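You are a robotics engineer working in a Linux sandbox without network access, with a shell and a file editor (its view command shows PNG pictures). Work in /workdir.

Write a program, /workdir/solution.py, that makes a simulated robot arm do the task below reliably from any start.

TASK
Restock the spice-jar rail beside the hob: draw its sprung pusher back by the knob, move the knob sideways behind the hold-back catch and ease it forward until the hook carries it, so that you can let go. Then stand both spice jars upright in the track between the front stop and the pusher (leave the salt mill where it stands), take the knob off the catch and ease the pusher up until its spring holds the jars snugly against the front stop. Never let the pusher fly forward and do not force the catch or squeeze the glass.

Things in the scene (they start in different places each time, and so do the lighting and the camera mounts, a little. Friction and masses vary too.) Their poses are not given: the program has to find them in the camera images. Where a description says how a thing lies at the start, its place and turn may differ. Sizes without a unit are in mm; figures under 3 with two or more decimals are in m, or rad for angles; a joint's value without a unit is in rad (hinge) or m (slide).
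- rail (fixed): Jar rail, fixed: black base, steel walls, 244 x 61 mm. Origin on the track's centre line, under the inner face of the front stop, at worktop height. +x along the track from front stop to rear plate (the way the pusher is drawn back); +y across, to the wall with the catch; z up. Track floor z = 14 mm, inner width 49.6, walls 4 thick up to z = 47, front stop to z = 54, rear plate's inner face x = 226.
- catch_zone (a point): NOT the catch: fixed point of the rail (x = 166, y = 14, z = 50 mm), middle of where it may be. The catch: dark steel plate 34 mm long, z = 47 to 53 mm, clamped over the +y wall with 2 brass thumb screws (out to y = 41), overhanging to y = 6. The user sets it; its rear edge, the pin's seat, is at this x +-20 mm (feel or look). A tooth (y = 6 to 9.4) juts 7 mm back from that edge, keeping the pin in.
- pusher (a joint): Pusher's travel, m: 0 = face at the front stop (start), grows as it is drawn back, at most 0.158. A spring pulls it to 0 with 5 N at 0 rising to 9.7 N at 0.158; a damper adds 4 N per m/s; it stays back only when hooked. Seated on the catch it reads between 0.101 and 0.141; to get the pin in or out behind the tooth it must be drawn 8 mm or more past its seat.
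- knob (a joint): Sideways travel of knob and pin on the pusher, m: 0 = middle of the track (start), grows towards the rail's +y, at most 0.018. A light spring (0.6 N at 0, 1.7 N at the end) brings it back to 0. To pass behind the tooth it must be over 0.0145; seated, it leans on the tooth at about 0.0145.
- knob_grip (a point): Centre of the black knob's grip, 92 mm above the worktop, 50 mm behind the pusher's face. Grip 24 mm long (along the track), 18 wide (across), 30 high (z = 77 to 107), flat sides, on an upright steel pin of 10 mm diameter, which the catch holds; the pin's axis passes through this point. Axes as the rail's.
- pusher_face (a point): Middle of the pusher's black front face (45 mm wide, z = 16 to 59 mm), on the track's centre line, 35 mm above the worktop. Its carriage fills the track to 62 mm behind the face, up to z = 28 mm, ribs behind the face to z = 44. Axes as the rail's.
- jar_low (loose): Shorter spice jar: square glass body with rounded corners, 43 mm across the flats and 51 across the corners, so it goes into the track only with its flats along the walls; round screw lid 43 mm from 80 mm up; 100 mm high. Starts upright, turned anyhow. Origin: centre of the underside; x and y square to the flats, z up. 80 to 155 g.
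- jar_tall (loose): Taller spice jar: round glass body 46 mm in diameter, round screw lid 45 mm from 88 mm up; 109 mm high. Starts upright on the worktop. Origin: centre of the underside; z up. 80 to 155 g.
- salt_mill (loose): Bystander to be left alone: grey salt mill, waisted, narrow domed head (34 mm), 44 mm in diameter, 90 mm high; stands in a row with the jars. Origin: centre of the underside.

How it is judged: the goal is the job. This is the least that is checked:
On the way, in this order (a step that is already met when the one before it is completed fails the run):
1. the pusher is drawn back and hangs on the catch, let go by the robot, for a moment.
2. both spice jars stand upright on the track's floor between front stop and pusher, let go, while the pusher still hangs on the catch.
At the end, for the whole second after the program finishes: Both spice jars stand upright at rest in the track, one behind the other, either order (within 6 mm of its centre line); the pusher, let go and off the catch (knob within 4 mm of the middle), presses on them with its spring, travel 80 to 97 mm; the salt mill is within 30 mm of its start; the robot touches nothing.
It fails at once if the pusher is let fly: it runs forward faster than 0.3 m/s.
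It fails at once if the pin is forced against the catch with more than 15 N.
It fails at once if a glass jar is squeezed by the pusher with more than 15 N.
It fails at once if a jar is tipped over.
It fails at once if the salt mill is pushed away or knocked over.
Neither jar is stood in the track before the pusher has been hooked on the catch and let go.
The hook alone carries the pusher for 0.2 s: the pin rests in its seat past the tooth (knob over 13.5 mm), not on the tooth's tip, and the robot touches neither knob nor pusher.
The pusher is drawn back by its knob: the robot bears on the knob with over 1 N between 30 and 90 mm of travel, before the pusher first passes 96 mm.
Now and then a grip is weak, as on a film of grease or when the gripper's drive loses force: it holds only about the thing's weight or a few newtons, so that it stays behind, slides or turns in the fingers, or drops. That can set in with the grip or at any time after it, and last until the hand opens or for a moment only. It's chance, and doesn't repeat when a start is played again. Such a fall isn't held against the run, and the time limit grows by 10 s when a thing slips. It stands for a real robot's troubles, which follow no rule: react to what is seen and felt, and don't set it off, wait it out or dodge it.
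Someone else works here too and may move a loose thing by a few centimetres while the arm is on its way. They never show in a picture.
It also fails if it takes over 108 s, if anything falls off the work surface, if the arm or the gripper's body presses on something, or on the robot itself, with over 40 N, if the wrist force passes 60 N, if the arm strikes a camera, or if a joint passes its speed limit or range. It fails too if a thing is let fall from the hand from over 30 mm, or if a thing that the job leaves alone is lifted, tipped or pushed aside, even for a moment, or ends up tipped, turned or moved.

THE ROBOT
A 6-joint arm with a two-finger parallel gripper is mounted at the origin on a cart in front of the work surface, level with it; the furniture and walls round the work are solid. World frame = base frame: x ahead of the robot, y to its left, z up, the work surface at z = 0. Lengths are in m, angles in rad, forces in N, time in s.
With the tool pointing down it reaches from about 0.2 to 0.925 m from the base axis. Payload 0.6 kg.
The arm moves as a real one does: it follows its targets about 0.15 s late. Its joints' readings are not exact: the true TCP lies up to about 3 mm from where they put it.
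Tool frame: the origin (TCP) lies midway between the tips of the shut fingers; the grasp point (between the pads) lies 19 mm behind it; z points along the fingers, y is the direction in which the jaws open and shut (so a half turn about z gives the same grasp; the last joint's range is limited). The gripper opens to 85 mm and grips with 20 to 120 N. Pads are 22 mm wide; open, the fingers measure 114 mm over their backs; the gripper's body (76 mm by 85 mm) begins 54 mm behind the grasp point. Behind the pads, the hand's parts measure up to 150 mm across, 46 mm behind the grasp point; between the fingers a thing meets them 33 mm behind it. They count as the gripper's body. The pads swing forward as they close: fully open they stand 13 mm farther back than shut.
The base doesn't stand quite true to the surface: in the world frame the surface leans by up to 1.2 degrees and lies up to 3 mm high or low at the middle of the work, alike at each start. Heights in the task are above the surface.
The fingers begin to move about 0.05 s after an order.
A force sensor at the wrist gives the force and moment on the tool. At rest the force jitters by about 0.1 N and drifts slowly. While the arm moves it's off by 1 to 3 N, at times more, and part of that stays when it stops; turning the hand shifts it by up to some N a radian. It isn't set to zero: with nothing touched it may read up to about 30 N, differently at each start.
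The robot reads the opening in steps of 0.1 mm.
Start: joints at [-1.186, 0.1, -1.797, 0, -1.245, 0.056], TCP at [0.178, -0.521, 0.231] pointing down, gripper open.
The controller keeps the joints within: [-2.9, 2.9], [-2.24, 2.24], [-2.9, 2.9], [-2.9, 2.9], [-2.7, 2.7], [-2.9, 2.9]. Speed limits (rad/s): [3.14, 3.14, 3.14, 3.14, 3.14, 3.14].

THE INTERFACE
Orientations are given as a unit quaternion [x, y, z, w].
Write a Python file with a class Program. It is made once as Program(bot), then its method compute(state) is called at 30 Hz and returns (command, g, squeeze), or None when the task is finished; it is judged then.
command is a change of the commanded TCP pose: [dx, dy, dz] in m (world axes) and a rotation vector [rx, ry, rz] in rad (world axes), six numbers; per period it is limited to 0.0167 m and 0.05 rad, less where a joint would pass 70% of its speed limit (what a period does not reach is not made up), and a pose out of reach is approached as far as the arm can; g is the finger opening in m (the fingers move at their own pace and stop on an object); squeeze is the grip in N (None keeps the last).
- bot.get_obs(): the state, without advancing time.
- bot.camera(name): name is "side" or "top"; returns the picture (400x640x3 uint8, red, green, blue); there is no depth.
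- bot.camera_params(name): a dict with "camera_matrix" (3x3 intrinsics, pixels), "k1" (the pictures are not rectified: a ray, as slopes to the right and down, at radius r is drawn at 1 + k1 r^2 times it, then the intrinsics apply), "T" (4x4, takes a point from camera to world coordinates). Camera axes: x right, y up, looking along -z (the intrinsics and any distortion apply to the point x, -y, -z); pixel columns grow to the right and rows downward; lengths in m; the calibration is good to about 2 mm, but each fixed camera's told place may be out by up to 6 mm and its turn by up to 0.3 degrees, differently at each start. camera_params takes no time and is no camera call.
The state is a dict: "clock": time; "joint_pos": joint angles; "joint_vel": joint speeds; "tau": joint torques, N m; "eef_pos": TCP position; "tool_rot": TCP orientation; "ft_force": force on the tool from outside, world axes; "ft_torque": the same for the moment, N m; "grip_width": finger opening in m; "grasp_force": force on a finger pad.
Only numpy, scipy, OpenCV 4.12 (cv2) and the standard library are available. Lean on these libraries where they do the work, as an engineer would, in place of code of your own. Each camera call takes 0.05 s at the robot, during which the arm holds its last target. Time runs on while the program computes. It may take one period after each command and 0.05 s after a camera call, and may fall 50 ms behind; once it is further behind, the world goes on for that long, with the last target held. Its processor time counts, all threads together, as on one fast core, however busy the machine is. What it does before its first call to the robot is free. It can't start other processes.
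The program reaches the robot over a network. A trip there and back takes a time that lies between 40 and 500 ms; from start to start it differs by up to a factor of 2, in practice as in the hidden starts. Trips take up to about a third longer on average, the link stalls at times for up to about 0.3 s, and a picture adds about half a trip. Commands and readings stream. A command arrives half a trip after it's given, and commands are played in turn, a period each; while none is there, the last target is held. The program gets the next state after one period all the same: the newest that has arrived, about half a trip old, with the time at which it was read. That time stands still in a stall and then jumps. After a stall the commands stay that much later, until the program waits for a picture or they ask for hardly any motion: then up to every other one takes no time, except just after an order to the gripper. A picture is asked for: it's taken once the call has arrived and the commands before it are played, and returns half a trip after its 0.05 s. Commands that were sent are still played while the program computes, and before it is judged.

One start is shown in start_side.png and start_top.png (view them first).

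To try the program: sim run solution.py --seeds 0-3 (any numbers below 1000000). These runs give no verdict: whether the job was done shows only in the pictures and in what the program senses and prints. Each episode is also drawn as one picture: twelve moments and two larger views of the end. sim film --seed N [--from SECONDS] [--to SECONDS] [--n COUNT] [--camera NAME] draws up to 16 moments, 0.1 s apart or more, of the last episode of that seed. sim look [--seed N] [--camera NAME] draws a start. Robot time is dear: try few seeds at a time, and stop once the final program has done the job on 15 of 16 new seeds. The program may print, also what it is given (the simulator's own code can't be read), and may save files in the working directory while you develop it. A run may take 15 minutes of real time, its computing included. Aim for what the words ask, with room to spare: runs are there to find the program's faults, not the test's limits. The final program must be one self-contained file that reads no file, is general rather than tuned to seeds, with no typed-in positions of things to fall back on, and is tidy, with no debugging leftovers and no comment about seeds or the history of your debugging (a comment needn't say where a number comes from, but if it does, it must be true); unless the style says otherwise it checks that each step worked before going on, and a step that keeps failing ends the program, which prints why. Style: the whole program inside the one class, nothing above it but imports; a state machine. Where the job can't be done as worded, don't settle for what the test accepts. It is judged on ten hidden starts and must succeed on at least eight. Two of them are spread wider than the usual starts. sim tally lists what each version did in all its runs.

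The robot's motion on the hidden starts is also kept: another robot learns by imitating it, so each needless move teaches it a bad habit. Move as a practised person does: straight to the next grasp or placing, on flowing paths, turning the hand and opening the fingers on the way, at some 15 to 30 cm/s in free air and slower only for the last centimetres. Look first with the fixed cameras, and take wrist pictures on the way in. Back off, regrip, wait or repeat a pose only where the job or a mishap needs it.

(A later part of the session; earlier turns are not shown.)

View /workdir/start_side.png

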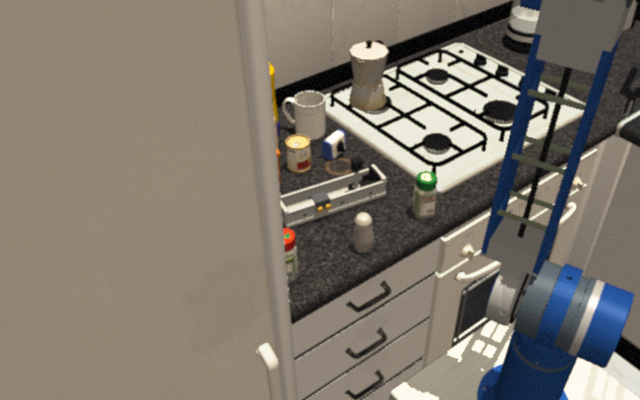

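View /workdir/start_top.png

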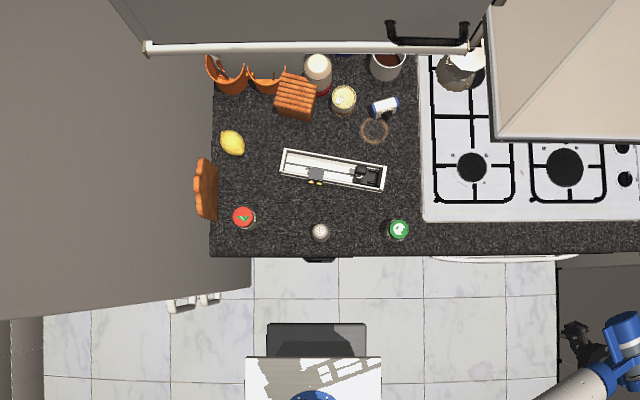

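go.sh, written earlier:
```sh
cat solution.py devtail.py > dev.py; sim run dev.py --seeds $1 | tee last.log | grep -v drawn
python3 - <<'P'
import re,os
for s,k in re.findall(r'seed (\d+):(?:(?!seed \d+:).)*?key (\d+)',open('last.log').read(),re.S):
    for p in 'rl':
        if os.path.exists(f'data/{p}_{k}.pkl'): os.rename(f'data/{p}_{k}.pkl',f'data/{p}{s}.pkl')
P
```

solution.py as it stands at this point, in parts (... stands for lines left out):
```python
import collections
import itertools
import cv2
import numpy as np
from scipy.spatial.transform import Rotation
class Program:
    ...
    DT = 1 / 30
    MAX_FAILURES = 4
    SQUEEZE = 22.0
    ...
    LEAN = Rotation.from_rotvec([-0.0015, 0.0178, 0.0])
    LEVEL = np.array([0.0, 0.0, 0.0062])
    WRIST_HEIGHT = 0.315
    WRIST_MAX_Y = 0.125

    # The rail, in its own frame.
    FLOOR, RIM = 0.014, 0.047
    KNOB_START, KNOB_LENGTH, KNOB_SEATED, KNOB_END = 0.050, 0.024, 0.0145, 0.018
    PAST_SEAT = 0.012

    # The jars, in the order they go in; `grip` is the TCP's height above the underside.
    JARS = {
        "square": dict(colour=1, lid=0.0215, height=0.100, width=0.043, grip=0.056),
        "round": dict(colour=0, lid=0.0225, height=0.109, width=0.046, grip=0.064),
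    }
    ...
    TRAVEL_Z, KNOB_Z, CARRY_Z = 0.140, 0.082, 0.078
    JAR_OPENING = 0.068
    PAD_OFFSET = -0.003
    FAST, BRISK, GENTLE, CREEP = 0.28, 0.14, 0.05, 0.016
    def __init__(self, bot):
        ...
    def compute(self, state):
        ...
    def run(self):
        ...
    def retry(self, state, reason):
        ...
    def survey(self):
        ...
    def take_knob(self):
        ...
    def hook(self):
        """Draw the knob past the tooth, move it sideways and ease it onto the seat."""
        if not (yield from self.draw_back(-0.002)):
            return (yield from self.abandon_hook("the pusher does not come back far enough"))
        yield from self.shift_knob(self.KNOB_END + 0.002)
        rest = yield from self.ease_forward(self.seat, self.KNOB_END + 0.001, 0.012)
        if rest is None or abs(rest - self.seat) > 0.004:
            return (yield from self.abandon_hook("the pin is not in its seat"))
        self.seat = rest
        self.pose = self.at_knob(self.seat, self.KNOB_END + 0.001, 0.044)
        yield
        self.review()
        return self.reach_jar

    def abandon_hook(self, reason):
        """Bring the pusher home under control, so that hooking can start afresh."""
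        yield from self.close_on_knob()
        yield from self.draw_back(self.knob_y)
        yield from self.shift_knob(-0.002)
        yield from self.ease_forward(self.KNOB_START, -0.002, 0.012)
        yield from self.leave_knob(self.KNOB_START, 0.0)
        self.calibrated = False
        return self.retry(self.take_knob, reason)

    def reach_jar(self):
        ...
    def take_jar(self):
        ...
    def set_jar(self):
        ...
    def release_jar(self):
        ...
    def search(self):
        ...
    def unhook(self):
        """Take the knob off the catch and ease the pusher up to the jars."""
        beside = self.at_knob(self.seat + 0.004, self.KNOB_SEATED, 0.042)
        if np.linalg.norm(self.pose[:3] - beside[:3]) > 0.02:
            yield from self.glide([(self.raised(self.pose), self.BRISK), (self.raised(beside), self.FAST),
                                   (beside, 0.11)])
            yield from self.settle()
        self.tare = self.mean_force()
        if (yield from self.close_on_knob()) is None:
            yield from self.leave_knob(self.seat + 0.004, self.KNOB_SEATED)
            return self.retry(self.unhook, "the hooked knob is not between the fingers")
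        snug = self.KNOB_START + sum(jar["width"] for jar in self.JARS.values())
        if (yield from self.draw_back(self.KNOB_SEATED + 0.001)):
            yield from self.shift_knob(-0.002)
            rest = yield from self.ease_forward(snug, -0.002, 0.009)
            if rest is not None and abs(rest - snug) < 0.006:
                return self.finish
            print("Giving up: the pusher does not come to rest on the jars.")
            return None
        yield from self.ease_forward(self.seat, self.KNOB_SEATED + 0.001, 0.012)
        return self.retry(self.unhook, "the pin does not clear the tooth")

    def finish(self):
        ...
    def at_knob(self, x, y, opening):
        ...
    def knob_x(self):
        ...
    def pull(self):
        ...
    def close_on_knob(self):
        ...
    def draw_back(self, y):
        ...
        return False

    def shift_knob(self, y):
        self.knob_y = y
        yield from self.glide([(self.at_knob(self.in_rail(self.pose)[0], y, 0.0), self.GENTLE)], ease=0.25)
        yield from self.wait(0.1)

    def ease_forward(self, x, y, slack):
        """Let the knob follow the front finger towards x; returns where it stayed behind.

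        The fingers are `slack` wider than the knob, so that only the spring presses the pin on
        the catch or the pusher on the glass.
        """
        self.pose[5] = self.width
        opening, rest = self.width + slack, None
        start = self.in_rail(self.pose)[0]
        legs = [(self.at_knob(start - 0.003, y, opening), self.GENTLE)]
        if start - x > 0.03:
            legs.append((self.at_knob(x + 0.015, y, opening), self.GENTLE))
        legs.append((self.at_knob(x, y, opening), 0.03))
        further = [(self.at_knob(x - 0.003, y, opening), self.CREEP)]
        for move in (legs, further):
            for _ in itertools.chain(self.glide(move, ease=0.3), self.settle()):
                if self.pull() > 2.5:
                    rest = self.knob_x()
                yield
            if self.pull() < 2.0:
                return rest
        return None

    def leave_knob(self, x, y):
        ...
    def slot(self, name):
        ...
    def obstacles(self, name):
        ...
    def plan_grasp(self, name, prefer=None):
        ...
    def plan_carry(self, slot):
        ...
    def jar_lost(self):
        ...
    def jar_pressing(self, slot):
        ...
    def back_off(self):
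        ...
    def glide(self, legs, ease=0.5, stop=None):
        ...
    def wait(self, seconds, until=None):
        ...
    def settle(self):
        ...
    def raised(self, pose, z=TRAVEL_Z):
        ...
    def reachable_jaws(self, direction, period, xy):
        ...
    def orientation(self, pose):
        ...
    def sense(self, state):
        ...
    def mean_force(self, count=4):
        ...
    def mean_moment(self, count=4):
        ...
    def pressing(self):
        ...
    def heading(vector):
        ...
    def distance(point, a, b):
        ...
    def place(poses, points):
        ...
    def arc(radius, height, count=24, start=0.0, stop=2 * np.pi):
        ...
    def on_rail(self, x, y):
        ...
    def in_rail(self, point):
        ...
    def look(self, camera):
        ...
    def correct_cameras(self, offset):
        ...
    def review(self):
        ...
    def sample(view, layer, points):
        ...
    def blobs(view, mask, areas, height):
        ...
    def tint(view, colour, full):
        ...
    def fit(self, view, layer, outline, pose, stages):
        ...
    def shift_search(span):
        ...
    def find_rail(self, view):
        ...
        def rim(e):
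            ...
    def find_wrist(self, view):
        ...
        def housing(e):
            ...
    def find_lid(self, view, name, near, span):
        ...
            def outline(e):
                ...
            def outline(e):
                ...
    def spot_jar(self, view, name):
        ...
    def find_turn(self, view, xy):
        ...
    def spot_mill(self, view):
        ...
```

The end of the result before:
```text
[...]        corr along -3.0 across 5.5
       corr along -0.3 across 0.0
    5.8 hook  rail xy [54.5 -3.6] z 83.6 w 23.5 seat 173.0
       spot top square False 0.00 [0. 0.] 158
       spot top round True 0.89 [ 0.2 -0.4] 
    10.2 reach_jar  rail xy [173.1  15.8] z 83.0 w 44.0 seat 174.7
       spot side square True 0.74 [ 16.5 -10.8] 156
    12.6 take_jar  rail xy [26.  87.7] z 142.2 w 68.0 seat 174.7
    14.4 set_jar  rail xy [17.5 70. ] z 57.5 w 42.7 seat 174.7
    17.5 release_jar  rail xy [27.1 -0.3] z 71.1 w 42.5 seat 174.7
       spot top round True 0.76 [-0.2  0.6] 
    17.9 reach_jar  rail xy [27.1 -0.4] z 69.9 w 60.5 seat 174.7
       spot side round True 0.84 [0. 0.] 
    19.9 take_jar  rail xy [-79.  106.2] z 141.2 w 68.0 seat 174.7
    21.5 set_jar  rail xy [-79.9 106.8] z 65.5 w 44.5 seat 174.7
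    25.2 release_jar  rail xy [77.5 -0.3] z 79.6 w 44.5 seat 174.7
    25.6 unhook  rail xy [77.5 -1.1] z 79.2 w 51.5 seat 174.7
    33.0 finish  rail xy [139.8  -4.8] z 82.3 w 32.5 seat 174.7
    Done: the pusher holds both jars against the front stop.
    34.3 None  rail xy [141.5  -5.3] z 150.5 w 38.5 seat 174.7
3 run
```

```bash
cd /workdir; ls -t pics | head -3; cat > tr.py <<'E'
import pickle,sys,numpy as np
np.set_printoptions(precision=1,suppress=True,linewidth=200)
def load(s):
    f=open(f'data/l{s}.pkl','rb');L=[]
    try:
        while 1:L+=pickle.load(f)
    except EOFError: return L
if __name__=='__main__':
    L=load(sys.argv[1]);a,b=float(sys.argv[2]),float(sys.argv[3]);n=int(sys.argv[4]);f0=L[0]['f']
    for l in [l for l in L if a<=l['clock']<=b][::n]:
        r=l['rail'];c,s=np.cos(r[2]),np.sin(r[2]);M=np.array([[c,s,0],[-s,c,0],[0,0,1]]);o=np.r_[r[:2],0]
        print('%.2f %-9s'%(l['clock'],(l['tag'] or '')[:9]),M@(l['pose'][:3]-o)*1e3,M@(l['tcp']-o)*1e3,'%.0f %.1f %.1f'%(l['pose'][5]*1e3,l['grip_width']*1e3,l['grasp_force']),M@(l['f']-f0))
E
python3 tr.py 0 3 9.5 4;python3 tr.py 0 22.5 35 4
```

```bash
cd /workdir; cp $(ls -t pics/film_*_2.png | head -1) pics/cur.png
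```

View /workdir/pics/cur.png

```text
film_33_2.png
film_33_1.png
film_33_0.png
3.02 take_knob [ 49.   -2.2 126.3] [  2.4  33.3 149.7] 58 59.5 0.0 [-4.3  4.1  1.8]
3.14 take_knob [ 50.  -3. 112.] [ 27.   14.7 143.7] 58 58.5 0.0 [-1.3  3.5  0.4]
3.27 take_knob [50.  -3.  97.6] [ 43.5   2.  133.9] 58 58.1 0.0 [-1.5  3.1  0.7]
3.42 take_knob [50.  -3.  86.7] [ 48.6  -2.5 120.1] 58 58.1 0.0 [-2.3  4.6  0.6]
3.55 take_knob [50.  -3.  82.4] [ 48.9  -3.2 105.9] 58 58.1 0.0 [-2.8  3.3 -0.7]
3.68 take_knob [50. -3. 82.] [49. -3. 93.] 58 58.1 0.0 [-2.2  3.9 -0. ]
3.79 take_knob [50. -3. 82.] [49.1 -2.9 86.4] 58 58.1 0.0 [-2.4  3.8 -0.1]
3.95 take_knob [50. -3. 82.] [49.1 -3.3 83.5] 58 58.1 0.0 [-1.9  3.9 -0.1]
4.36 take_knob [52.8 -6.2 82. ] [50.4 -8.4 83.1] 54 58.1 0.0 [-1.9  3.9 -0. ]
4.49 take_knob [55.8 -3.2 82. ] [50.5 -8.3 83. ] 46 57.6 0.0 [-1.9  4.  -0.2]
4.63 take_knob [56. -3. 82.] [51.6 -7.  82.1] 43 51.5 0.0 [-1.9  3.5 -0.1]
4.76 take_knob [56. -3. 82.] [54.1 -4.4 82. ] 38 46.2 0.0 [-2.4  4.  -0.1]
4.90 take_knob [56. -3. 82.] [55.5 -3.4 82.7] 33 42.2 0.0 [-2.1  3.7 -0.1]
5.01 take_knob [56. -3. 82.] [55.6 -3.4 82.9] 27 38.2 0.0 [-2.2  3.8 -0.1]
5.16 take_knob [56. -3. 82.] [54.5 -3.5 83.1] 0 31.9 2.4 [-7.4  5.4  1.6]
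5.30 take_knob [56. -3. 82.] [54.  -3.5 83.4] 0 26.3 2.8 [-7.6  4.7  2.5]
5.42 hook      [57.5 -3.1 82. ] [54.1 -3.5 83.6] 0 23.5 24.0 [-7.4  4.9  3. ]
5.57 hook      [68.3 -3.8 82. ] [54.1 -3.6 83.6] 0 23.5 24.0 [-7.6  4.9  3. ]
5.70 hook      [86.5 -4.8 82. ] [54.2 -3.6 83.6] 0 23.5 24.0 [-7.9  5.   3.1]
5.83 hook      [105.2  -5.   82. ] [59.3 -3.5 83.6] 0 23.5 24.0 [-9.2  4.4  1. ]
5.96 hook      [123.9  -5.   82. ] [72.4 -3.7 83.6] 0 23.5 24.1 [-8.4  6.   3. ]
6.07 hook      [142.5  -5.   82. ] [86.7 -3.8 83.5] 0 23.5 24.1 [-8.5  8.1  4.1]
6.22 hook      [161.2  -5.   82. ] [108.5  -3.7  83.5] 0 23.5 24.1 [-10.9   9.    4.2]
6.37 hook      [179.9  -5.   82. ] [128.   -3.7  83.5] 0 23.5 24.1 [-10.9   9.1   3.9]
6.50 hook      [195.3  -5.   82. ] [146.4  -3.6  83.4] 0 23.5 24.1 [-11.3  10.    3.9]
6.63 hook      [199.7  -5.   82. ] [164.8  -3.6  83.4] 0 23.5 24.1 [-11.4   9.4   4.6]
6.74 hook      [199.8  -5.   82. ] [179.   -3.6  83.4] 0 23.5 24.1 [-11.5   9.4   5.4]
6.89 hook      [199.8  -5.   82. ] [191.5  -3.5  83.4] 0 23.5 24.0 [-11.4   9.3   6.1]
7.03 hook      [199.8  -5.   82. ] [194.1  -3.5  83.4] 0 23.5 24.1 [-11.8   9.1   5.2]
7.16 hook      [199.8  -3.5  82. ] [194.2  -3.5  83.4] 0 23.5 24.1 [-11.4   9.4   5.2]
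7.30 hook      [199.8   2.5  82. ] [194.2  -3.5  83.4] 0 23.5 24.1 [-11.5   9.3   5.1]
7.43 hook      [199.8   9.2  82. ] [194.3  -3.3  83.4] 0 23.5 24.3 [-11.5   7.8   5.5]
7.54 hook      [199.8  15.2  82. ] [194.6  -2.3  83.5] 0 23.5 24.2 [-10.9   2.7   2.3]
7.70 hook      [199.8  17.   82. ] [194.4   4.7  83.5] 0 23.5 24.2 [-11.2   2.8   1.9]
7.83 hook      [199.8  17.   82. ] [194.5  11.   83.5] 0 23.5 24.2 [-11.2   2.4   2. ]
7.97 hook      [199.3  16.8  82. ] [194.5  14.6  83.5] 25 23.5 24.1 [-11.4   2.3   1.4]
8.07 hook      [197.   16.2  82. ] [194.5  15.2  83.5] 33 23.5 24.1 [-11.2   1.8   1.5]
8.22 hook      [193.3  16.   82. ] [194.5  15.3  83.3] 36 26.8 4.6 [-11.2   1.2  -0.6]
8.37 hook      [189.3  16.   82. ] [193.5  15.4  82.8] 36 34.0 4.6 [-11.9   0.5  -4.1]
8.49 hook      [185.4  16.   82. ] [190.8  15.2  82.6] 36 35.5 4.5 [-10.9   2.1  -0.5]
8.63 hook      [183.  16.  82.] [188.8  15.2  82.7] 36 35.5 0.9 [-4.2  2.5 -1.1]
8.76 hook      [182.8  16.   82. ] [187.5  15.8  82.9] 36 35.5 0.0 [-1.5  3.3  0.1]
8.90 hook      [182.8  16.   82. ] [184.5  16.   83. ] 36 35.5 0.0 [-2.3  3.9 -0.2]
9.01 hook      [182.8  16.   82. ] [183.4  15.9  83. ] 36 35.5 0.0 [-2.   3.9  0.2]
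9.40 reach_jar [183.   16.   82.1] [182.5  15.7  83. ] 44 44.0 0.0 [-2.1  3.8  0.1]
22.52 set_jar   [155.2  76.6 143.1] [222.7  90.7 142.8] 0 44.4 22.6 [-6.3  2.8 -1.1]
22.64 set_jar   [126.5  70.4 143.1] [208.1  87.3 143.8] 0 44.4 22.6 [-9.2  3.1 -0.6]
22.80 set_jar   [ 99.4  63.  143.1] [186.4  82.8 144. ] 0 44.4 22.6 [-7.3  2.8 -1.6]
22.92 set_jar   [ 82.3  47.5 143.1] [163.2  77.8 144.1] 0 44.4 22.6 [-7.2  2.7  0.3]
23.06 set_jar   [ 78.1  22.9 142.5] [132.7  71.9 144.2] 0 44.4 22.6 [-8.6  3.4  0.3]
23.20 set_jar   [ 78.    4.9 137.4] [103.9  64.2 144.4] 0 44.4 22.6 [-8.2  4.1 -0.9]
23.33 set_jar   [ 78.    0.1 126.8] [ 85.2  49.8 144.7] 0 44.4 22.6 [-8.   3.1 -0.7]
23.47 set_jar   [ 78.   -0.  117.9] [ 78.1  27.2 144.1] 0 44.4 22.6 [-9.5  2.1 -0.9]
23.60 set_jar   [ 78.   -0.  113.8] [ 76.8   8.4 139.4] 0 44.4 22.6 [-7.7  0.9 -0.3]
23.72 set_jar   [ 78.   -0.  111.2] [ 77.    1.9 130.7] 0 44.4 22.6 [-7.8  2.5 -0.1]
23.87 set_jar   [ 78.   -0.  108.6] [ 77.2   0.1 120.8] 0 44.4 22.6 [-7.8  2.3 -1.1]
23.98 set_jar   [ 78.   -0.  105.8] [ 77.3  -0.  116.4] 0 44.4 22.6 [-8.1  2.1 -0.8]
24.06 set_jar   [ 78.   -0.  102.3] [ 77.3  -0.2 114.7] 0 44.4 22.6 [-7.8  2.4 -1.4]
24.06 set_jar   [ 78.   -0.  102.3] [ 77.3  -0.2 114.7] 0 44.4 22.6 [-7.8  2.4 -1.4]
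24.39 set_jar   [78.  -0.  94.8] [ 77.3  -0.4 107.9] 0 44.4 22.6 [-7.8  2.5 -1. ]
24.50 set_jar   [78.  -0.  86.3] [ 77.3  -0.4 106.3] 0 44.4 22.6 [-8.4  2.3 -0.7]
24.66 set_jar   [78.  -0.  80.7] [ 77.3  -0.4 102.8] 0 44.4 22.6 [-7.4  2.6 -0.4]
24.78 set_jar   [78. -0. 78.] [77.4 -0.6 97.1] 0 44.4 22.6 [-8.1  2.9 -0.5]
24.93 set_jar   [78.  -0.  76.6] [77.4 -0.2 87.7] 0 44.4 22.6 [-7.5  2.5 -1.2]
25.05 set_jar   [78.  -0.  76.1] [77.4 -0.  82.4] 0 44.4 22.6 [-7.9  2.1 -1.4]
25.20 set_jar   [78.  -0.  76.1] [77.4 -0.3 79.2] 0 44.4 23.1 [-7.9  2.6  4.5]
25.29 release_j [78.  -0.  78.2] [77.4 -0.4 79.2] 68 44.4 22.6 [-7.7  3.8  6. ]
25.47 unhook    [78.   0.  78.2] [77.5 -0.8 78.8] 68 49.2 0.0 [-7.8  2.3  0. ]
25.57 unhook    [78.   0.  80.2] [77.5 -0.7 78.8] 68 64.8 0.0 [-8.   2.2  0.1]
25.73 unhook    [78.   0.  89.5] [77.4 -0.4 78.8] 68 68.0 0.0 [-8.   2.4  0.5]
25.78 unhook    [ 78.    0.  106.2] [77.4 -0.2 78.8] 68 68.0 0.0 [-7.6  2.2  0.2]
25.99 unhook    [ 78.5   0.1 124. ] [77.3  0.4 83.9] 68 68.0 0.0 [-8.1  2.9  0.4]
26.12 unhook    [ 82.4   0.5 136. ] [77.4 -0.3 87.2] 67 68.0 0.0 [-8.1  1.8 -0.2]
26.27 unhook    [ 91.3   1.4 139.8] [77.3  0.5 96.7] 65 68.0 0.0 [-7.8  2.6 -0.8]
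26.39 unhook    [102.3   2.6 140. ] [ 77.5  -0.4 113.4] 62 67.9 0.0 [-9.5  0.9  0.4]
26.52 unhook    [113.4   3.7 140. ] [ 79.   -0.8 128.9] 60 67.0 0.0 [-7.2  2.6  0.1]
26.67 unhook    [124.5   4.9 140. ] [ 85.2  -0.3 139.4] 57 64.6 0.0 [-6.8  2.7  1. ]
26.79 unhook    [135.6   6.1 140. ] [ 94.1   0.8 141.7] 54 62.3 0.0 [-7.7  4.7 -0.2]
26.92 unhook    [146.7   7.2 140. ] [104.3   1.8 142.2] 52 59.7 0.0 [-6.1  3.7 -0.4]
26.92 unhook    [157.8   8.4 140. ] [104.3   1.8 142.2] 49 59.7 0.0 [-6.1  3.7 -0.4]
27.19 unhook    [168.9   9.6 140. ] [127.3   4.3 142.3] 46 54.3 0.0 [-5.9  5.1  1.5]
27.32 unhook    [179.2  10.7 138.8] [137.6   5.7 142.4] 44 51.8 0.0 [-3.9  3.9 -0.4]
27.47 unhook    [185.4  11.3 132.4] [148.8   6.8 142.9] 42 49.1 0.0 [-3.5  4.7  1. ]
27.57 unhook    [187.   11.5 119.8] [157.8   7.7 143. ] 42 47.1 0.0 [-3.1  4.9  0.3]
27.72 unhook    [187.   11.5 105.2] [169.5   8.9 142.9] 42 44.2 0.0 [-2.4  4.7 -0.4]
27.86 unhook    [187.   11.5  91.9] [179.6   9.9 140.8] 42 42.5 0.0 [-2.9  4.4  0.4]
27.96 unhook    [187.   11.5  83.9] [184.3   9.5 136.2] 42 42.1 0.0 [-2.1  3.5  0.2]
28.13 unhook    [187.   11.5  82. ] [186.6  10.  119.4] 42 42.0 0.0 [-1.2  3.7  0.3]
28.26 unhook    [187.   11.5  82. ] [186.5  10.8 104.4] 42 42.0 0.0 [-2.3  5.2 -0.4]
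28.38 unhook    [187.   11.5  82. ] [186.4  11.3  92.1] 42 42.0 0.0 [-1.8  3.5  0.2]
28.42 unhook    [187.   11.5  82. ] [186.4  11.4  89.7] 42 42.0 0.0 [-2.4  4.8  0.5]
28.42 unhook    [187.   11.5  82. ] [186.4  11.4  89.7] 42 42.0 0.0 [-2.4  4.8  0.5]
28.79 unhook    [187.   11.5  82. ] [186.5  10.9  83.4] 39 42.0 0.0 [-1.9  3.8  0.2]
28.93 unhook    [187.   11.5  82. ] [186.5  11.   83.3] 34 42.0 0.0 [-1.9  3.8  0.1]
29.06 unhook    [187.   11.5  82. ] [186.5  11.1  83.1] 29 39.5 0.0 [-1.8  4.   0.4]
29.19 unhook    [187.   11.5  82. ] [186.5  11.1  83. ] 23 34.2 0.0 [-2.2  4.   0.2]
29.32 unhook    [187.   11.5  82. ] [185.9  11.   83.1] 0 29.0 2.6 [-7.8  2.9  1.9]
29.45 unhook    [187.   11.5  82. ] [183.8  10.3  83.3] 0 23.8 12.0 [-11.6   2.5   5.7]
29.57 unhook    [189.5  11.8  82. ] [183.6  10.2  83.4] 0 23.5 23.9 [-9.3  3.1  5.5]
29.72 unhook    [197.7  12.4  82. ] [183.6  10.2  83.4] 0 23.5 23.9 [-9.3  3.1  5.6]
29.87 unhook    [200.   12.5  82. ] [183.7  10.2  83.4] 0 23.5 23.9 [-11.    2.3   4.7]
30.00 unhook    [200.   12.5  82. ] [187.7  10.7  83.4] 0 23.5 23.8 [-11.4   2.3   2.6]
30.12 unhook    [200.   12.5  82. ] [192.7  11.   83.4] 0 23.5 23.8 [-11.2   2.5   3.9]
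30.15 unhook    [200.   12.5  82. ] [193.3  11.   83.4] 0 23.5 23.8 [-11.5   2.6   3.7]
30.39 unhook    [200.   12.5  82. ] [194.5  11.1  83.4] 0 23.5 23.8 [-11.6   2.2   3.4]
30.52 unhook    [200.    9.8  82. ] [194.5  11.1  83.4] 0 23.5 23.8 [-11.5   2.2   3.5]
30.65 unhook    [200.    3.3  82. ] [194.5  11.   83.4] 0 23.5 23.8 [-11.3   2.1   3.4]
30.80 unhook    [200.   -2.9  82. ] [195.    9.4  83.4] 0 23.5 23.8 [-11.3   2.8   3.1]
30.93 unhook    [200.  -5.  82.] [195.4   4.7  83.4] 0 23.5 23.7 [-11.7   2.7   3.7]
31.04 unhook    [200.  -5.  82.] [195.5  -0.6  83.4] 0 23.5 23.8 [-11.3   3.    3.6]
31.18 unhook    [199.4  -5.   82. ] [195.5  -4.6  83.4] 25 23.5 23.8 [-11.1   3.2   4.3]
31.29 unhook    [195.6  -5.   82. ] [195.4  -5.7  83.4] 31 23.5 23.8 [-11.1   3.3   4. ]
31.47 unhook    [189.3  -5.   82. ] [195.1  -5.8  83.2] 33 26.8 4.7 [-11.3   3.7   2.1]
31.57 unhook    [182.7  -5.   82. ] [193.6  -5.7  82.8] 33 31.2 4.7 [-11.4   3.4   2.5]
31.73 unhook    [176.  -5.  82.] [188.2  -6.   82.7] 33 32.5 4.4 [-10.4   3.6   3.6]
31.82 unhook    [169.3  -5.   82. ] [183.9  -6.   82.7] 33 32.5 4.4 [-10.2   2.6   3.6]
32.00 unhook    [162.7  -5.   82. ] [175.1  -6.   82.7] 33 32.5 4.3 [-10.8   3.3   3.2]
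32.11 unhook    [156.2  -5.   82. ] [172.4  -6.   82.7] 33 32.5 4.3 [-10.4   3.3   3.2]
32.26 unhook    [151.2  -5.   82. ] [169.   -6.   82.7] 33 32.5 4.2 [-9.8  2.9  2.8]
32.40 unhook    [147.2  -5.   82. ] [162.6  -6.   82.7] 33 32.5 4.1 [-9.7  3.3  3.4]
32.52 unhook    [143.2  -5.   82. ] [157.   -6.   82.7] 33 32.5 4.0 [-9.8  3.3  3.1]
32.67 unhook    [139.8  -5.   82. ] [150.5  -6.   82.7] 33 32.5 3.7 [-9.7  3.1  2.8]
32.79 unhook    [139.  -5.  82.] [146.5  -6.   82.8] 33 32.5 3.4 [-9.   3.4  3.8]
32.91 unhook    [139.  -5.  82.] [143.   -6.   82.8] 33 32.5 3.4 [-8.7  3.   2.8]
33.07 unhook    [139.  -5.  82.] [141.6  -5.   81.9] 33 32.5 0.0 [-1.9  3.9  0.2]
33.19 unhook    [139.  -5.  82.] [140.   -4.9  82.2] 33 32.5 0.0 [-1.7  3.4  0.4]
33.33 finish    [139.3  -5.   82.1] [139.4  -5.1  82.6] 33 32.5 0.0 [-1.8  3.8  0.1]
33.42 finish    [141.2  -5.   86.4] [139.1  -5.2  82.8] 37 32.5 0.0 [-1.8  3.8  0.4]
33.60 finish    [142.   -5.  101.9] [138.9  -5.2  82.9] 39 34.5 0.0 [-2.   3.6 -0. ]
33.73 finish    [142.   -5.  120.5] [139.1  -4.5  84.9] 39 37.9 0.0 [-1.9  4.4 -0.6]
33.87 finish    [142.   -5.  138.6] [140.4  -4.7  97.6] 39 38.5 0.0 [-2.   3.1  0.5]
33.99 finish    [142.  -5. 149.] [141.1  -5.5 112.4] 39 38.5 0.0 [-2.5  3.5  0.6]
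34.12 finish    [142.  -5. 150.] [141.3  -5.5 130.2] 39 38.5 0.0 [-1.9  3.8  0.3]
34.27 finish    [142.  -5. 150.] [141.5  -6.  145.8] 39 38.5 0.0 [-2.6  3.7  0.5]
34.39 finish    [142.  -5. 150.] [141.5  -5.8 150.4] 39 38.5 0.0 [-2.3  4.1  0.2]
34.39 finish    [142.  -5. 150.] [141.5  -5.8 150.4] 39 38.5 0.0 [-2.3  4.1  0.2]
```

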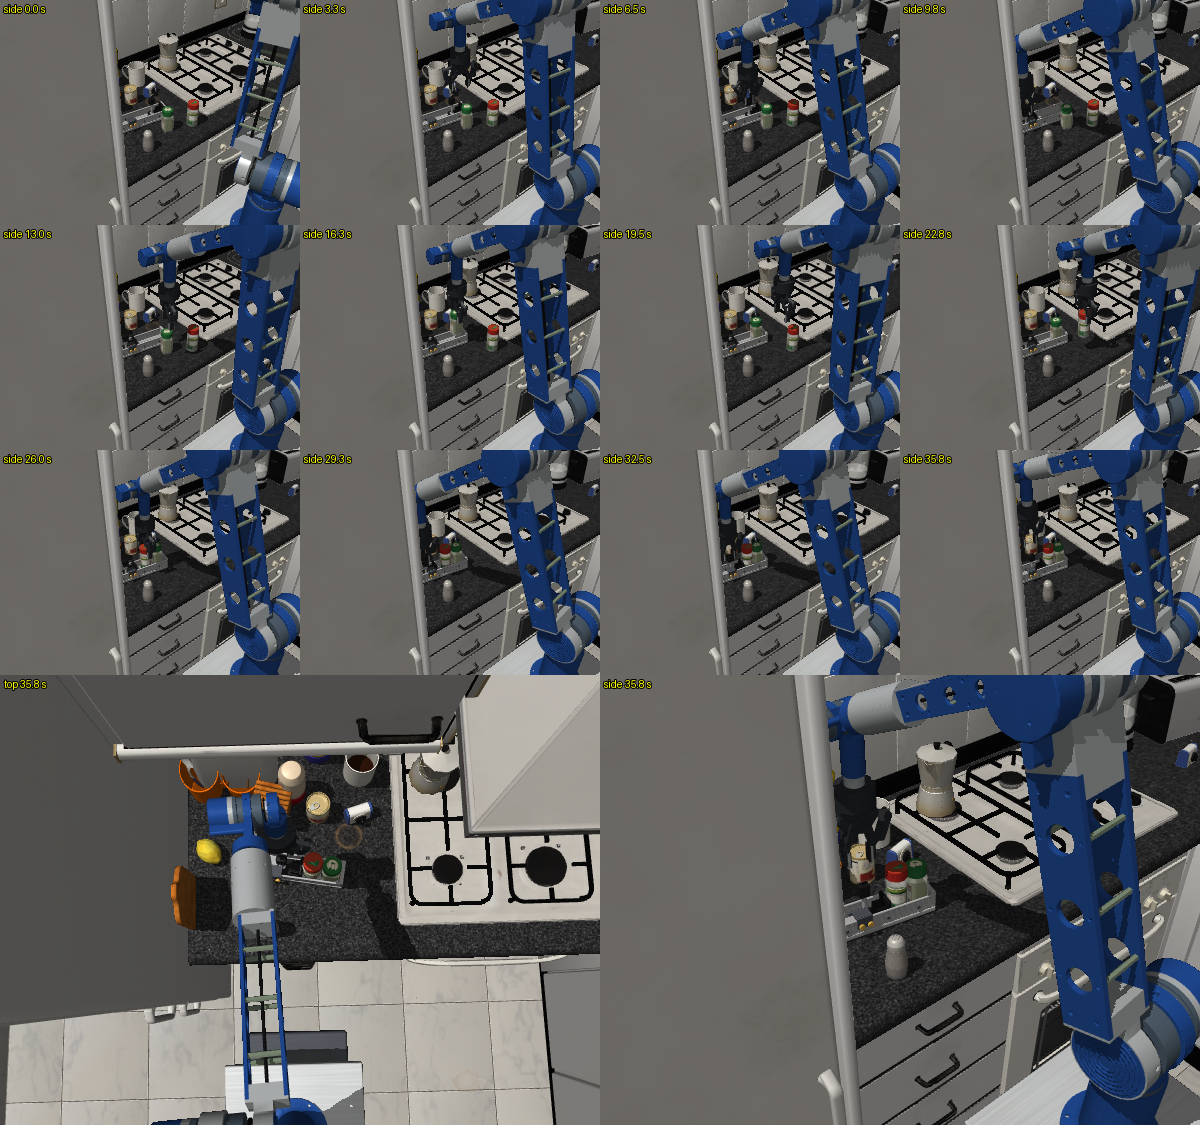

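```bash
cd /workdir; python3 - <<'E'
s=open('solution.py').read()
s=s.replace("KNOB_START, KNOB_LENGTH, KNOB_SEATED, KNOB_END = 0.050, 0.024, 0.0145, 0.018","KNOB_START, KNOB_LENGTH, KNOB_END = 0.050, 0.024, 0.018")
s=s.replace("self.KNOB_SEATED + 0.001","self.KNOB_END").replace("self.KNOB_SEATED","self.KNOB_END")
s=s.replace("""            yield from self.shift_knob(-0.002)
            rest = yield from self.ease_forward(snug, -0.002, 0.009)
""","""            yield from self.centre_knob()
            rest = yield from self.ease_forward(snug, self.knob_y, 0.009)
""")
s=s.replace("""        yield from self.shift_knob(-0.002)
        yield from self.ease_forward(self.KNOB_START, -0.002, 0.012)
""","""        yield from self.centre_knob()
        yield from self.ease_forward(self.KNOB_START, self.knob_y, 0.012)
""")
s=s.replace("""    def ease_forward(""",'''    def centre_knob(self):
        """Move the knob back until it is felt to bear on its stop in the middle of the track."""
        for y in (-0.0025, -0.0045):
            yield from self.shift_knob(y)
            if (yield from self.wait(0.5, until=lambda: (self.mean_force(3) - self.tare) @ self.across > 1.5)):
                return

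    def ease_forward(''')
open('solution.py','w').write(s)
E
bash go.sh 4,8,13,18,19,9
```

```text
seed 4: ran (36.22 s, 0.05 s of it while the program computed)
  peaks (forces smoothed over 0.04 s; joint_speed as a share of its limit): {'wrist_N': 14.21, 'joint_speed': 0.4}
  printed:
    key 360164
       spot top square True 0.85 [544.1 129.5] 136
       spot top round True 0.87 [ 532.4 -157.5] 
    0.6 take_knob  rail xy [-461.8  365.9] z 226.5 w 85.4 seat 171.8
       corr along 0.6 across -6.4
       corr along -1.7 across 0.0
    5.8 hook  rail xy [55.6 -3.5] z 83.4 w 23.5 seat 171.8
       spot top square False 0.00 [0. 0.] 136
       spot top round True 0.87 [ 0.3 -0.2] 
    9.9 reach_jar  rail xy [173.   15.9] z 83.1 w 44.0 seat 175.1
       spot side square False 0.01 [0. 0.] 136
    11.9 take_jar  rail xy [243.8 117.7] z 142.1 w 68.0 seat 175.1
    14.4 set_jar  rail xy [244.  118.8] z 57.2 w 42.8 seat 175.1
    18.3 release_jar  rail xy [26.9 -0.3] z 71.3 w 42.8 seat 175.1
       spot top round True 0.87 [0.1 0.1] 
    18.6 reach_jar  rail xy [26.9 -1. ] z 70.9 w 57.3 seat 175.1
       spot side round True 0.72 [0. 0.] 
    20.3 take_jar  rail xy [-40.3  76.8] z 141.4 w 68.0 seat 175.1
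    21.9 set_jar  rail xy [-40.8  77.4] z 65.5 w 44.4 seat 175.1
    25.3 release_jar  rail xy [77.4 -0.3] z 79.5 w 44.4 seat 175.1
    25.6 unhook  rail xy [77.5 -1.1] z 79.2 w 53.8 seat 175.1
    33.3 finish  rail xy [139.2  -5.7] z 82.8 w 32.5 seat 175.1
    Done: the pusher holds both jars against the front stop.
    34.7 None  rail xy [141.5  -5.9] z 150.8 w 38.5 seat 175.1
seed 8: ran (34.18 s, 0.1 s of it while the program computed)
  peaks (forces smoothed over 0.04 s; joint_speed as a share of its limit): {'wrist_N': 57.02, 'joint_speed': 0.32}; upsets: ['jar_low was moved 16 mm at 5.9 s']
  printed:
    key 333777
       spot top square True 0.92 [458.2  34.2] 167
       spot top round True 0.91 [ 425.2 -106. ] 
    0.5 take_knob  rail xy [-315.7  388.9] z 226.5 w 85.4 seat 185.4
       corr along 2.3 across 0.9
       corr along -0.7 across 0.0
    5.2 hook  rail xy [54.7 -3.4] z 83.6 w 23.5 seat 185.4
       spot top square False 0.00 [0. 0.] 167
       spot top round True 0.91 [-0.1  0. ] 
    9.3 reach_jar  rail xy [184.9  15.8] z 82.9 w 43.5 seat 185.2
       spot side square True 0.85 [ 8.7 14. ] 171
    10.7 take_jar  rail xy [229.9  88.4] z 142.4 w 68.0 seat 185.2
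    12.6 set_jar  rail xy [244.6  80.5] z 57.5 w 42.5 seat 185.2
    17.3 release_jar  rail xy [26.8 -0.2] z 71.6 w 42.5 seat 185.2
       spot top round False 0.11 [0. 0.] 
    17.6 reach_jar  rail xy [26.6 -0.9] z 71.2 w 52.1 seat 185.2
       spot side round True 0.75 [0. 0.] 
    19.4 take_jar  rail xy [ 90.6 125.1] z 141.9 w 68.0 seat 185.2
    20.8 set_jar  rail xy [ 91.5 125.9] z 65.6 w 44.6 seat 185.2
    23.8 release_jar  rail xy [77.2 -0.6] z 92.8 w 44.0 seat 185.2
    24.1 unhook  rail xy [76.3 -4.6] z 89.5 w 50.0 seat 185.2
    31.5 finish  rail xy [139.5  -5.7] z 82.7 w 32.5 seat 185.2
    Done: the pusher holds both jars against the front stop.
    32.8 None  rail xy [141.4  -5.6] z 150.5 w 38.5 seat 185.2
seed 13: ran (33.63 s, 0.05 s of it while the program computed)
  peaks (forces smoothed over 0.04 s; joint_speed as a share of its limit): {'wrist_N': 14.39, 'joint_speed': 0.52}; upsets: ['jar_low was moved 32 mm at 2.1 s']
  printed:
    key 358488
       spot top square True 0.84 [ 459.9 -106.5] 61
       spot top round True 0.91 [440.1   9.2] 
    0.5 take_knob  rail xy [-512.9  284.7] z 226.5 w 85.4 seat 152.6
       corr along -4.7 across 4.2
       corr along 1.0 across 0.0
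    5.5 hook  rail xy [53.5 -3.4] z 83.4 w 23.5 seat 152.6
       spot top square True 0.88 [-17.7 -27. ] 59
       spot top round True 0.91 [0.1 0. ] 
    9.3 reach_jar  rail xy [152.4  15.8] z 83.0 w 43.8 seat 153.9
       spot side square True 0.82 [0. 0.] 59
    11.4 take_jar  rail xy [-95.4  65.1] z 142.3 w 68.0 seat 153.9
    13.1 set_jar  rail xy [-96.3  65.8] z 57.4 w 42.6 seat 153.9
    16.5 release_jar  rail xy [25.9 -0.3] z 71.1 w 42.5 seat 153.9
       spot top round False 0.13 [0. 0.] 
    16.9 reach_jar  rail xy [26.  -0.5] z 70.0 w 56.9 seat 153.9
       spot side round True 0.74 [0. 0.] 
    18.6 take_jar  rail xy [45.2 85. ] z 141.6 w 68.0 seat 153.9
    20.1 set_jar  rail xy [45.3 85.3] z 65.5 w 44.3 seat 153.9
    23.7 release_jar  rail xy [75.3 -0.5] z 79.4 w 44.3 seat 153.9
    24.1 unhook  rail xy [75.5 -1. ] z 79.0 w 52.6 seat 153.9
    31.0 finish  rail xy [139.3  -5.6] z 82.7 w 32.5 seat 153.9
    Done: the pusher holds both jars against the front stop.
    32.2 None  rail xy [141.5  -5.8] z 150.5 w 38.5 seat 153.9
seed 18: ran (34.86 s, 0.07 s of it while the program computed)
  peaks (forces smoothed over 0.04 s; joint_speed as a share of its limit): {'wrist_N': 16.96, 'joint_speed': 0.47}; upsets: ['jar_low was moved 35 mm at 3.4 s']
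  printed:
    key 329481
       spot top square True 0.81 [459.2  86.1] 214
       spot top round True 0.89 [ 437.9 -104. ] 
    0.6 take_knob  rail xy [-517.8  261. ] z 226.5 w 85.4 seat 187.2
       corr along -5.7 across 1.6
       corr along -1.1 across 0.0
    5.8 hook  rail xy [55.4 -3.4] z 83.4 w 23.5 seat 187.2
       spot top square False 0.00 [0. 0.] 214
       spot top round True 0.89 [0.1 0.1] 
    10.0 reach_jar  rail xy [187.4  16. ] z 82.9 w 44.0 seat 189.5
       spot side square True 0.75 [29.8 18.5] 213
    11.8 take_jar  rail xy [130.1  86.2] z 142.1 w 68.0 seat 189.5
    13.6 set_jar  rail xy [152.6  60.3] z 57.6 w 42.7 seat 189.5
    17.0 release_jar  rail xy [26.9 -0.4] z 71.5 w 42.7 seat 189.5
       spot top round True 0.89 [-0.1 -0.1] 
    17.3 reach_jar  rail xy [26.9 -1. ] z 71.0 w 55.8 seat 189.5
       spot side round True 0.81 [0. 0.] 
    19.0 take_jar  rail xy [-61.1  72.7] z 142.3 w 68.0 seat 189.5
    20.6 set_jar  rail xy [-61.9  73.4] z 65.5 w 44.5 seat 189.5
    24.1 release_jar  rail xy [77.4 -0.3] z 79.5 w 44.5 seat 189.5
    24.4 unhook  rail xy [77.6 -1. ] z 79.2 w 50.4 seat 189.5
    32.2 finish  rail xy [139.   -5.7] z 82.9 w 32.6 seat 189.5
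    Done: the pusher holds both jars against the front stop.
    33.4 None  rail xy [141.4  -5.8] z 150.5 w 38.6 seat 189.5
seed 19: ran (35.75 s, 0.06 s of it while the program computed)
  peaks (forces smoothed over 0.04 s; joint_speed as a share of its limit): {'wrist_N': 21.62, 'joint_speed': 0.39}
  printed:
    key 340040
       spot top square True 0.74 [433.5 171.3] 47
       spot top round True 0.87 [ 446.8 -149.3] 
    0.6 take_knob  rail xy [-389.4  368.2] z 226.5 w 85.4 seat 162.8
       corr along -7.2 across 1.1
       corr along -1.9 across 0.0
    5.5 hook  rail xy [55.  -3.4] z 83.5 w 23.5 seat 162.8
       spot top square True 0.73 [0.3 0.2] 48
       spot top round True 0.87 [0. 0.] 
    9.4 reach_jar  rail xy [162.5  15.8] z 82.9 w 44.0 seat 163.3
       spot side square False 0.49 [0. 0.] 48
    11.6 take_jar  rail xy [337.  236.1] z 141.7 w 68.0 seat 163.3
    14.0 set_jar  rail xy [337.6 237.2] z 60.3 w 42.5 seat 163.3
    18.7 release_jar  rail xy [27.   0.1] z 74.0 w 42.5 seat 163.3
       spot top round False 0.13 [0. 0.] 
    19.0 reach_jar  rail xy [26.6 -1.4] z 73.0 w 55.7 seat 163.3
       spot side round True 0.78 [0. 0.] 
    20.8 take_jar  rail xy [ 24.5 164.3] z 142.1 w 68.0 seat 163.3
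    22.3 set_jar  rail xy [ 24.4 165.9] z 65.4 w 44.7 seat 163.3
    25.8 release_jar  rail xy [77.5 -0.3] z 79.5 w 44.7 seat 163.3
    26.1 unhook  rail xy [77.5 -1. ] z 79.1 w 54.2 seat 163.3
    33.1 finish  rail xy [139.5  -5.8] z 82.7 w 32.5 seat 163.3
    Done: the pusher holds both jars against the front stop.
    34.3 None  rail xy [141.4  -5.8] z 150.5 w 38.5 seat 163.3
seed 9: ran (34.22 s, 0.06 s of it while the program computed)
  peaks (forces smoothed over 0.04 s; joint_speed as a share of its limit): {'wrist_N': 13.22, 'joint_speed': 0.42}; upsets: ['jar_low was moved 22 mm at 2.9 s']
  printed:
    key 332586
       spot top square True 0.86 [570.2 -61.7] 84
       spot top round True 0.93 [469.9 -21. ] 
    0.5 take_knob  rail xy [-381.7  494. ] z 226.5 w 85.4 seat 179.2
       corr along -1.7 across 7.8
       corr along -1.1 across 0.0
    5.5 hook  rail xy [54.8 -3.5] z 83.7 w 23.8 seat 179.2
       spot top square True 0.86 [-19.1 -10.6] 82
       spot top round True 0.93 [-0.  -0.2] 
    9.5 reach_jar  rail xy [178.9  15.8] z 82.9 w 44.0 seat 179.5
       spot side square True 0.84 [0. 0.] 82
    11.8 take_jar  rail xy [ 57.  105.4] z 142.2 w 68.0 seat 179.5
    13.4 set_jar  rail xy [ 56.9 105.8] z 57.5 w 42.6 seat 179.5
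    16.6 release_jar  rail xy [26.9 -0.2] z 71.5 w 42.6 seat 179.5
       spot top round False 0.17 [0. 0.] 
    16.9 reach_jar  rail xy [26.7 -0.9] z 71.2 w 55.7 seat 179.5
       spot side round True 0.84 [0. 0.] 
    18.8 take_jar  rail xy [109.3 184.7] z 141.8 w 68.0 seat 179.5
    20.3 set_jar  rail xy [109.9 185.9] z 65.6 w 44.5 seat 179.5
    23.9 release_jar  rail xy [77.3 -0.2] z 79.7 w 44.5 seat 179.5
    24.1 unhook  rail xy [77.3 -1. ] z 79.3 w 55.2 seat 179.5
    31.6 finish  rail xy [139.6  -5.5] z 82.3 w 32.5 seat 179.5
    Done: the pusher holds both jars against the front stop.
    32.8 None  rail xy [141.4  -5.8] z 150.5 w 38.5 seat 179.5
6 run
```

```bash
cd /workdir; python3 tr.py 8 22.0 24.6 1; python3 - <<'E'
from tr import *
for s in (0,1,2,4,8,9,13,18,19):
    L=load(s);F=np.array([l['f'] for l in L]);n=np.linalg.norm(F-F[0],axis=1);i=n.argmax()
    o=[]
    for nm in range(len(L)-1):
        if L[nm]['tag']=='set_jar' and L[nm+1]['tag']=='release_jar':
            w=F[nm-45:nm+8];o.append((w-np.median(w[:10],0))[np.abs(w-np.median(w[:10],0)).argmax(0),[0,1,2]])
    print(s,L[i]['clock'],L[i]['tag'],F[i]-F[0],*o)
E
```

```text
22.02 set_jar   [ 81.2  29.3 143.3] [ 89.7 116.4 139. ] 0 44.0 25.8 [ 1.5  0.8 -1.2]
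22.07 set_jar   [ 80.5  22.9 142.9] [ 88.9 109.7 142.1] 0 44.0 25.8 [ 0.9  1.  -2. ]
22.10 set_jar   [ 79.9  17.1 142.3] [ 88.5 105.8 143.3] 0 44.0 25.8 [ 0.6  2.4 -1.5]
22.13 set_jar   [ 79.3  12.1 141.2] [ 87.9 100.1 144.3] 0 44.0 25.8 [ 1.3  1.1 -2.2]
22.18 set_jar   [ 78.9   8.  139.7] [ 87.   92.2 145.2] 0 44.0 25.8 [ 0.6  1.3 -1.8]
22.18 set_jar   [ 78.5   4.9 137.8] [ 87.   92.2 145.2] 0 44.0 25.8 [ 0.6  1.3 -1.8]
22.21 set_jar   [ 78.3   2.7 135.5] [ 86.2  85.6 145.5] 0 44.0 25.8 [-0.3  1.1 -1.4]
22.27 set_jar   [ 78.1   1.3 132.9] [ 84.7  71.7 145.7] 0 44.0 25.8 [ 0.8  0.3 -1.9]
22.31 set_jar   [ 78.1   0.5 130.1] [ 83.9  64.6 145.7] 0 44.0 25.8 [ 0.2 -0.3 -1.7]
22.34 set_jar   [ 78.    0.1 127.3] [ 83.1  57.5 145.7] 0 44.0 25.8 [ 0.5  0.4 -2.2]
22.38 set_jar   [ 78.    0.  124.6] [ 82.3  50.3 145.6] 0 44.0 25.8 [ 0.2  0.5 -2.4]
22.41 set_jar   [ 78.   -0.  122.2] [ 81.5  43.2 145.5] 0 44.0 25.8 [ 1.1  0.7 -1.2]
22.43 set_jar   [ 78.   -0.  120.1] [ 80.9  38.  145.4] 0 44.0 25.8 [ 1.3 -0.4 -1.5]
22.46 set_jar   [ 78.   -0.  118.4] [ 80.4  32.9 145.1] 0 44.0 25.8 [ 1.1 -0.2 -1.6]
22.49 set_jar   [ 78.  -0. 117.] [ 79.6  26.5 144.7] 0 44.0 25.8 [ 1.5 -0.5 -2. ]
22.54 set_jar   [ 78.   -0.  115.9] [ 78.7  17.9 143.5] 0 44.0 25.8 [ 1.7  0.1 -2.4]
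22.57 set_jar   [ 78.  -0. 115.] [ 78.2  13.2 142.3] 0 44.0 25.8 [ 1.  -0.5 -1.3]
22.60 set_jar   [ 78.   -0.  114.2] [ 77.8  10.2 141.2] 0 44.0 25.8 [ 2.1 -0.6 -1.1]
22.64 set_jar   [ 78.   -0.  113.6] [ 77.4   6.2 138.7] 0 44.0 25.8 [ 0.8 -1.  -1.4]
22.68 set_jar   [ 78.   -0.  112.9] [ 77.2   3.9 136.3] 0 44.0 25.8 [ 1.3 -0.4 -1. ]
22.71 set_jar   [ 78.   -0.  112.3] [ 77.1   2.5 133.7] 0 44.0 25.8 [ 1.  -0.5 -1.6]
22.74 set_jar   [ 78.   -0.  111.6] [ 77.1   1.7 130.9] 0 44.0 25.8 [ 0.2  0.6 -1.7]
22.77 set_jar   [ 78.  -0. 111.] [ 77.1   1.2 129. ] 0 44.0 25.8 [-0.1  0.2 -1.5]
22.80 set_jar   [ 78.   -0.  110.4] [ 77.2   0.7 126.6] 0 44.0 25.8 [ 0.2  0.2 -1.8]
22.83 set_jar   [ 78.   -0.  109.7] [ 77.2   0.4 124.4] 0 44.0 25.8 [ 0.5  0.9 -2.2]
22.87 set_jar   [ 78.   -0.  109.1] [ 77.2   0.2 122.4] 0 44.0 25.8 [ 0.9  0.1 -2.4]
22.90 set_jar   [ 78.   -0.  108.4] [ 77.2   0.2 120.7] 0 44.0 25.8 [ 1.   0.4 -1.8]
22.94 set_jar   [ 78.   -0.  107.8] [ 77.3   0.2 118.8] 0 44.0 25.8 [ 1.2  0.2 -1.6]
22.96 set_jar   [ 78.  -0. 107.] [ 77.3   0.2 118.2] 0 44.0 25.8 [ 0.9  0.2 -1.5]
22.99 set_jar   [ 78.   -0.  106.2] [ 77.3   0.1 117.2] 0 44.0 25.8 [ 1.2  0.4 -2.1]
23.04 set_jar   [ 78.   -0.  105.3] [ 77.4   0.  115.9] 0 44.0 25.8 [ 1.   0.6 -2.1]
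23.07 set_jar   [ 78.   -0.  104.1] [ 77.4  -0.  115.3] 0 44.0 25.8 [ 1.   0.7 -1.8]
23.11 set_jar   [ 78.   -0.  102.8] [ 77.4  -0.2 114.5] 0 44.0 25.8 [ 0.9  0.8 -1.3]
23.13 set_jar   [ 78.   -0.  101.2] [ 77.4  -0.2 113.9] 0 44.0 25.8 [ 0.7  0.3 -1. ]
23.14 set_jar   [78.  -0.  99.4] [ 77.4  -0.2 113.8] 0 44.0 25.8 [ 0.9  0.5 -1.1]
23.18 set_jar   [78.  -0.  97.4] [ 77.4  -0.3 113.1] 0 44.0 25.8 [ 0.8  0.9 -1.4]
23.24 set_jar   [78.  -0.  95.3] [ 77.4  -0.3 111.7] 0 44.0 25.8 [ 1.1  0.8 -1.1]
23.27 set_jar   [78. -0. 93.] [ 77.4  -0.3 111.2] 0 44.0 25.8 [ 1.1  0.4 -1.1]
23.29 set_jar   [78.  -0.  90.8] [ 77.4  -0.3 110.7] 0 44.0 25.8 [ 1.2  0.6 -1.5]
23.34 set_jar   [78.  -0.  88.7] [ 77.4  -0.3 109.6] 0 44.0 25.8 [ 0.5  0.6 -1.5]
23.37 set_jar   [78.  -0.  86.8] [ 77.4  -0.3 109.1] 0 44.0 25.8 [ 0.7  0.4 -1.4]
23.40 set_jar   [78. -0. 85.] [ 77.4  -0.3 108.3] 0 44.0 25.8 [ 0.9  0.4 -1.1]
23.43 set_jar   [78.  -0.  83.5] [ 77.4  -0.3 107.4] 0 44.0 25.8 [ 0.9  0.8 -1.2]
23.48 set_jar   [78.  -0.  82.2] [ 77.4  -0.4 106.1] 0 44.0 25.8 [ 1.3  0.3 -1. ]
23.50 set_jar   [78.  -0.  81.1] [ 77.4  -0.4 105.2] 0 44.0 25.8 [ 1.1 -0.1 -0.9]
23.52 set_jar   [78.  -0.  80.2] [ 77.4  -0.4 104.1] 0 44.0 25.8 [ 0.6  0.3 -1.6]
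23.57 set_jar   [78.  -0.  79.5] [ 77.4  -0.4 102.2] 0 44.0 25.8 [ 0.7  0.6 -0.5]
23.59 set_jar   [78.  -0.  78.9] [ 77.4  -0.4 100.9] 0 44.0 25.8 [ 1.1  1.  -0.4]
23.62 set_jar   [78.  -0.  78.4] [77.4 -0.4 99. ] 0 44.0 25.8 [ 1.   0.7 -1.4]
23.68 set_jar   [78.  -0.  77.9] [77.5 -0.3 95.9] 0 44.0 25.8 [ 1.1  0.4 -1. ]
23.71 set_jar   [78.  -0.  77.6] [77.5 -0.3 93.8] 0 44.0 25.8 [ 1.1  0.7 -0.9]
23.73 set_jar   [78.  -0.  77.2] [77.4 -0.4 92.9] 0 44.0 27.5 [ 1.9  6.1 19. ]
23.77 release_j [78.  -0.  91.8] [77.2 -0.6 92.8] 68 44.0 28.7 [ 3.   8.7 29.7]
23.81 release_j [78.  -0.  91.8] [77.  -1.4 92.6] 68 44.0 29.3 [ 3.   6.6 31.1]
23.84 release_j [78.  -0.  91.8] [76.8 -2.3 92.5] 68 44.0 30.0 [ 2.5 12.2 34.3]
23.87 release_j [78.  -0.  91.8] [76.6 -2.9 92.3] 68 44.1 31.6 [ 2.8 11.6 36.6]
23.90 release_j [78.  -0.  91.8] [76.4 -3.2 92.2] 68 44.1 33.8 [ 3.6 14.4 47. ]
23.93 release_j [78.  -0.  91.8] [76.2 -3.7 92.1] 68 44.1 35.7 [ 3.7 14.4 48.4]
23.98 release_j [78.  -0.  91.8] [76.1 -3.9 92.1] 68 44.1 36.6 [ 4.1 16.4 52.9]
24.00 release_j [78.  -0.  91.8] [76. -4. 92.] 68 44.1 37.0 [ 3.5 13.2 49.4]
24.03 release_j [78.  -0.  91.8] [76.  -4.1 91.8] 68 44.1 37.8 [ 3.8 16.2 49.2]
24.06 release_j [78.  -0.  91.8] [75.9 -4.4 91.7] 68 44.1 40.2 [ 3.8 17.2 55.5]
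24.11 release_j [78.  -0.  91.8] [76.  -4.6 90.4] 68 46.5 0.0 [ 0.5  0.3 -1. ]
24.13 unhook    [78.  -0.  91.8] [76.3 -4.6 89.5] 68 50.0 0.0 [-0.  -0.6  0.3]
24.14 unhook    [78.  -0.  91.9] [76.5 -4.5 89.2] 68 51.1 0.0 [ 0.5 -1.6  0.7]
24.18 unhook    [78.  -0.  92.2] [77.  -2.9 88.6] 68 55.9 0.0 [ 0.4  0.9 -0.5]
24.23 unhook    [78.  -0.  92.8] [77.4 -0.6 89.2] 68 63.3 0.0 [ 0.8  1.1 -0.4]
24.26 unhook    [78.  -0.  93.8] [77.6  0.1 89.7] 68 67.3 0.0 [1.  0.9 0.1]
24.31 unhook    [78.  -0.  95.3] [77.6  0.4 90.3] 68 67.9 0.0 [ 1.   0.3 -0.1]
24.34 unhook    [78.  -0.  97.3] [77.6  0.4 90.6] 68 68.0 0.0 [1.  0.6 0.1]
24.38 unhook    [78.  -0.  99.9] [77.6  0.4 90.9] 68 68.0 0.0 [ 1.1  0.7 -0.2]
24.41 unhook    [ 78.   -0.  103.1] [77.6  0.4 91.1] 68 68.0 0.0 [ 0.9  0.7 -0.2]
24.44 unhook    [ 78.   -0.  106.8] [77.6  0.4 91.3] 68 68.0 0.0 [ 1.2  0.4 -0.3]
24.47 unhook    [ 78.    0.  110.9] [77.6  0.3 91.4] 68 68.0 0.0 [1.  0.3 0.1]
24.50 unhook    [ 78.1   0.  115.2] [77.6  0.3 91.6] 68 68.0 0.0 [ 1.1  0.7 -0.2]
24.53 unhook    [ 78.2   0.  119.5] [77.6  0.2 91.8] 68 68.0 0.0 [ 1.1  0.6 -0.2]
24.57 unhook    [ 78.5   0.1 123.7] [77.6  0.2 92. ] 68 68.0 0.0 [ 1.   0.6 -0.2]
0 6.55 hook [-12.2 -10.    4.1] [-2.1 -1.   8.1] [-3.2 -0.6  8.8]
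1 6.7167 hook [-5.7 -6.8  7.6] [-2.1 -1.1  7.6] [-4.3  0.9  8.9]
2 7.275 hook [-6.5 -8.1  6.8] [2.  1.  3.8] [-4.5  1.5  9.4]
4 31.3333 unhook [-6.  -8.8  9.1] [-2.6 -0.8  6.9] [-4.8  1.2  8.4]
8 24.0583 release_jar [-17.3   3.3  55.5] [-2.5  2.1  8.9] [-16.3   2.8  54.6]
9 29.75 unhook [-6.5 -7.7  7.5] [-2.5  1.4  6.9] [-4.7 -0.8  8.4]
13 29.6167 unhook [-5.7 -9.6 10.4] [1.7 0.9 4.4] [-3.8  0.9 11.5]
18 30.0 unhook [ -7.6 -10.1  12.8] [-1.7  1.2  7.9] [-4.7 -1.2 11.4]
19 31.5417 unhook [-7.8 -7.9  8. ] [-4.5  1.6 13.4] [-4.2  1.1  9.5]
```

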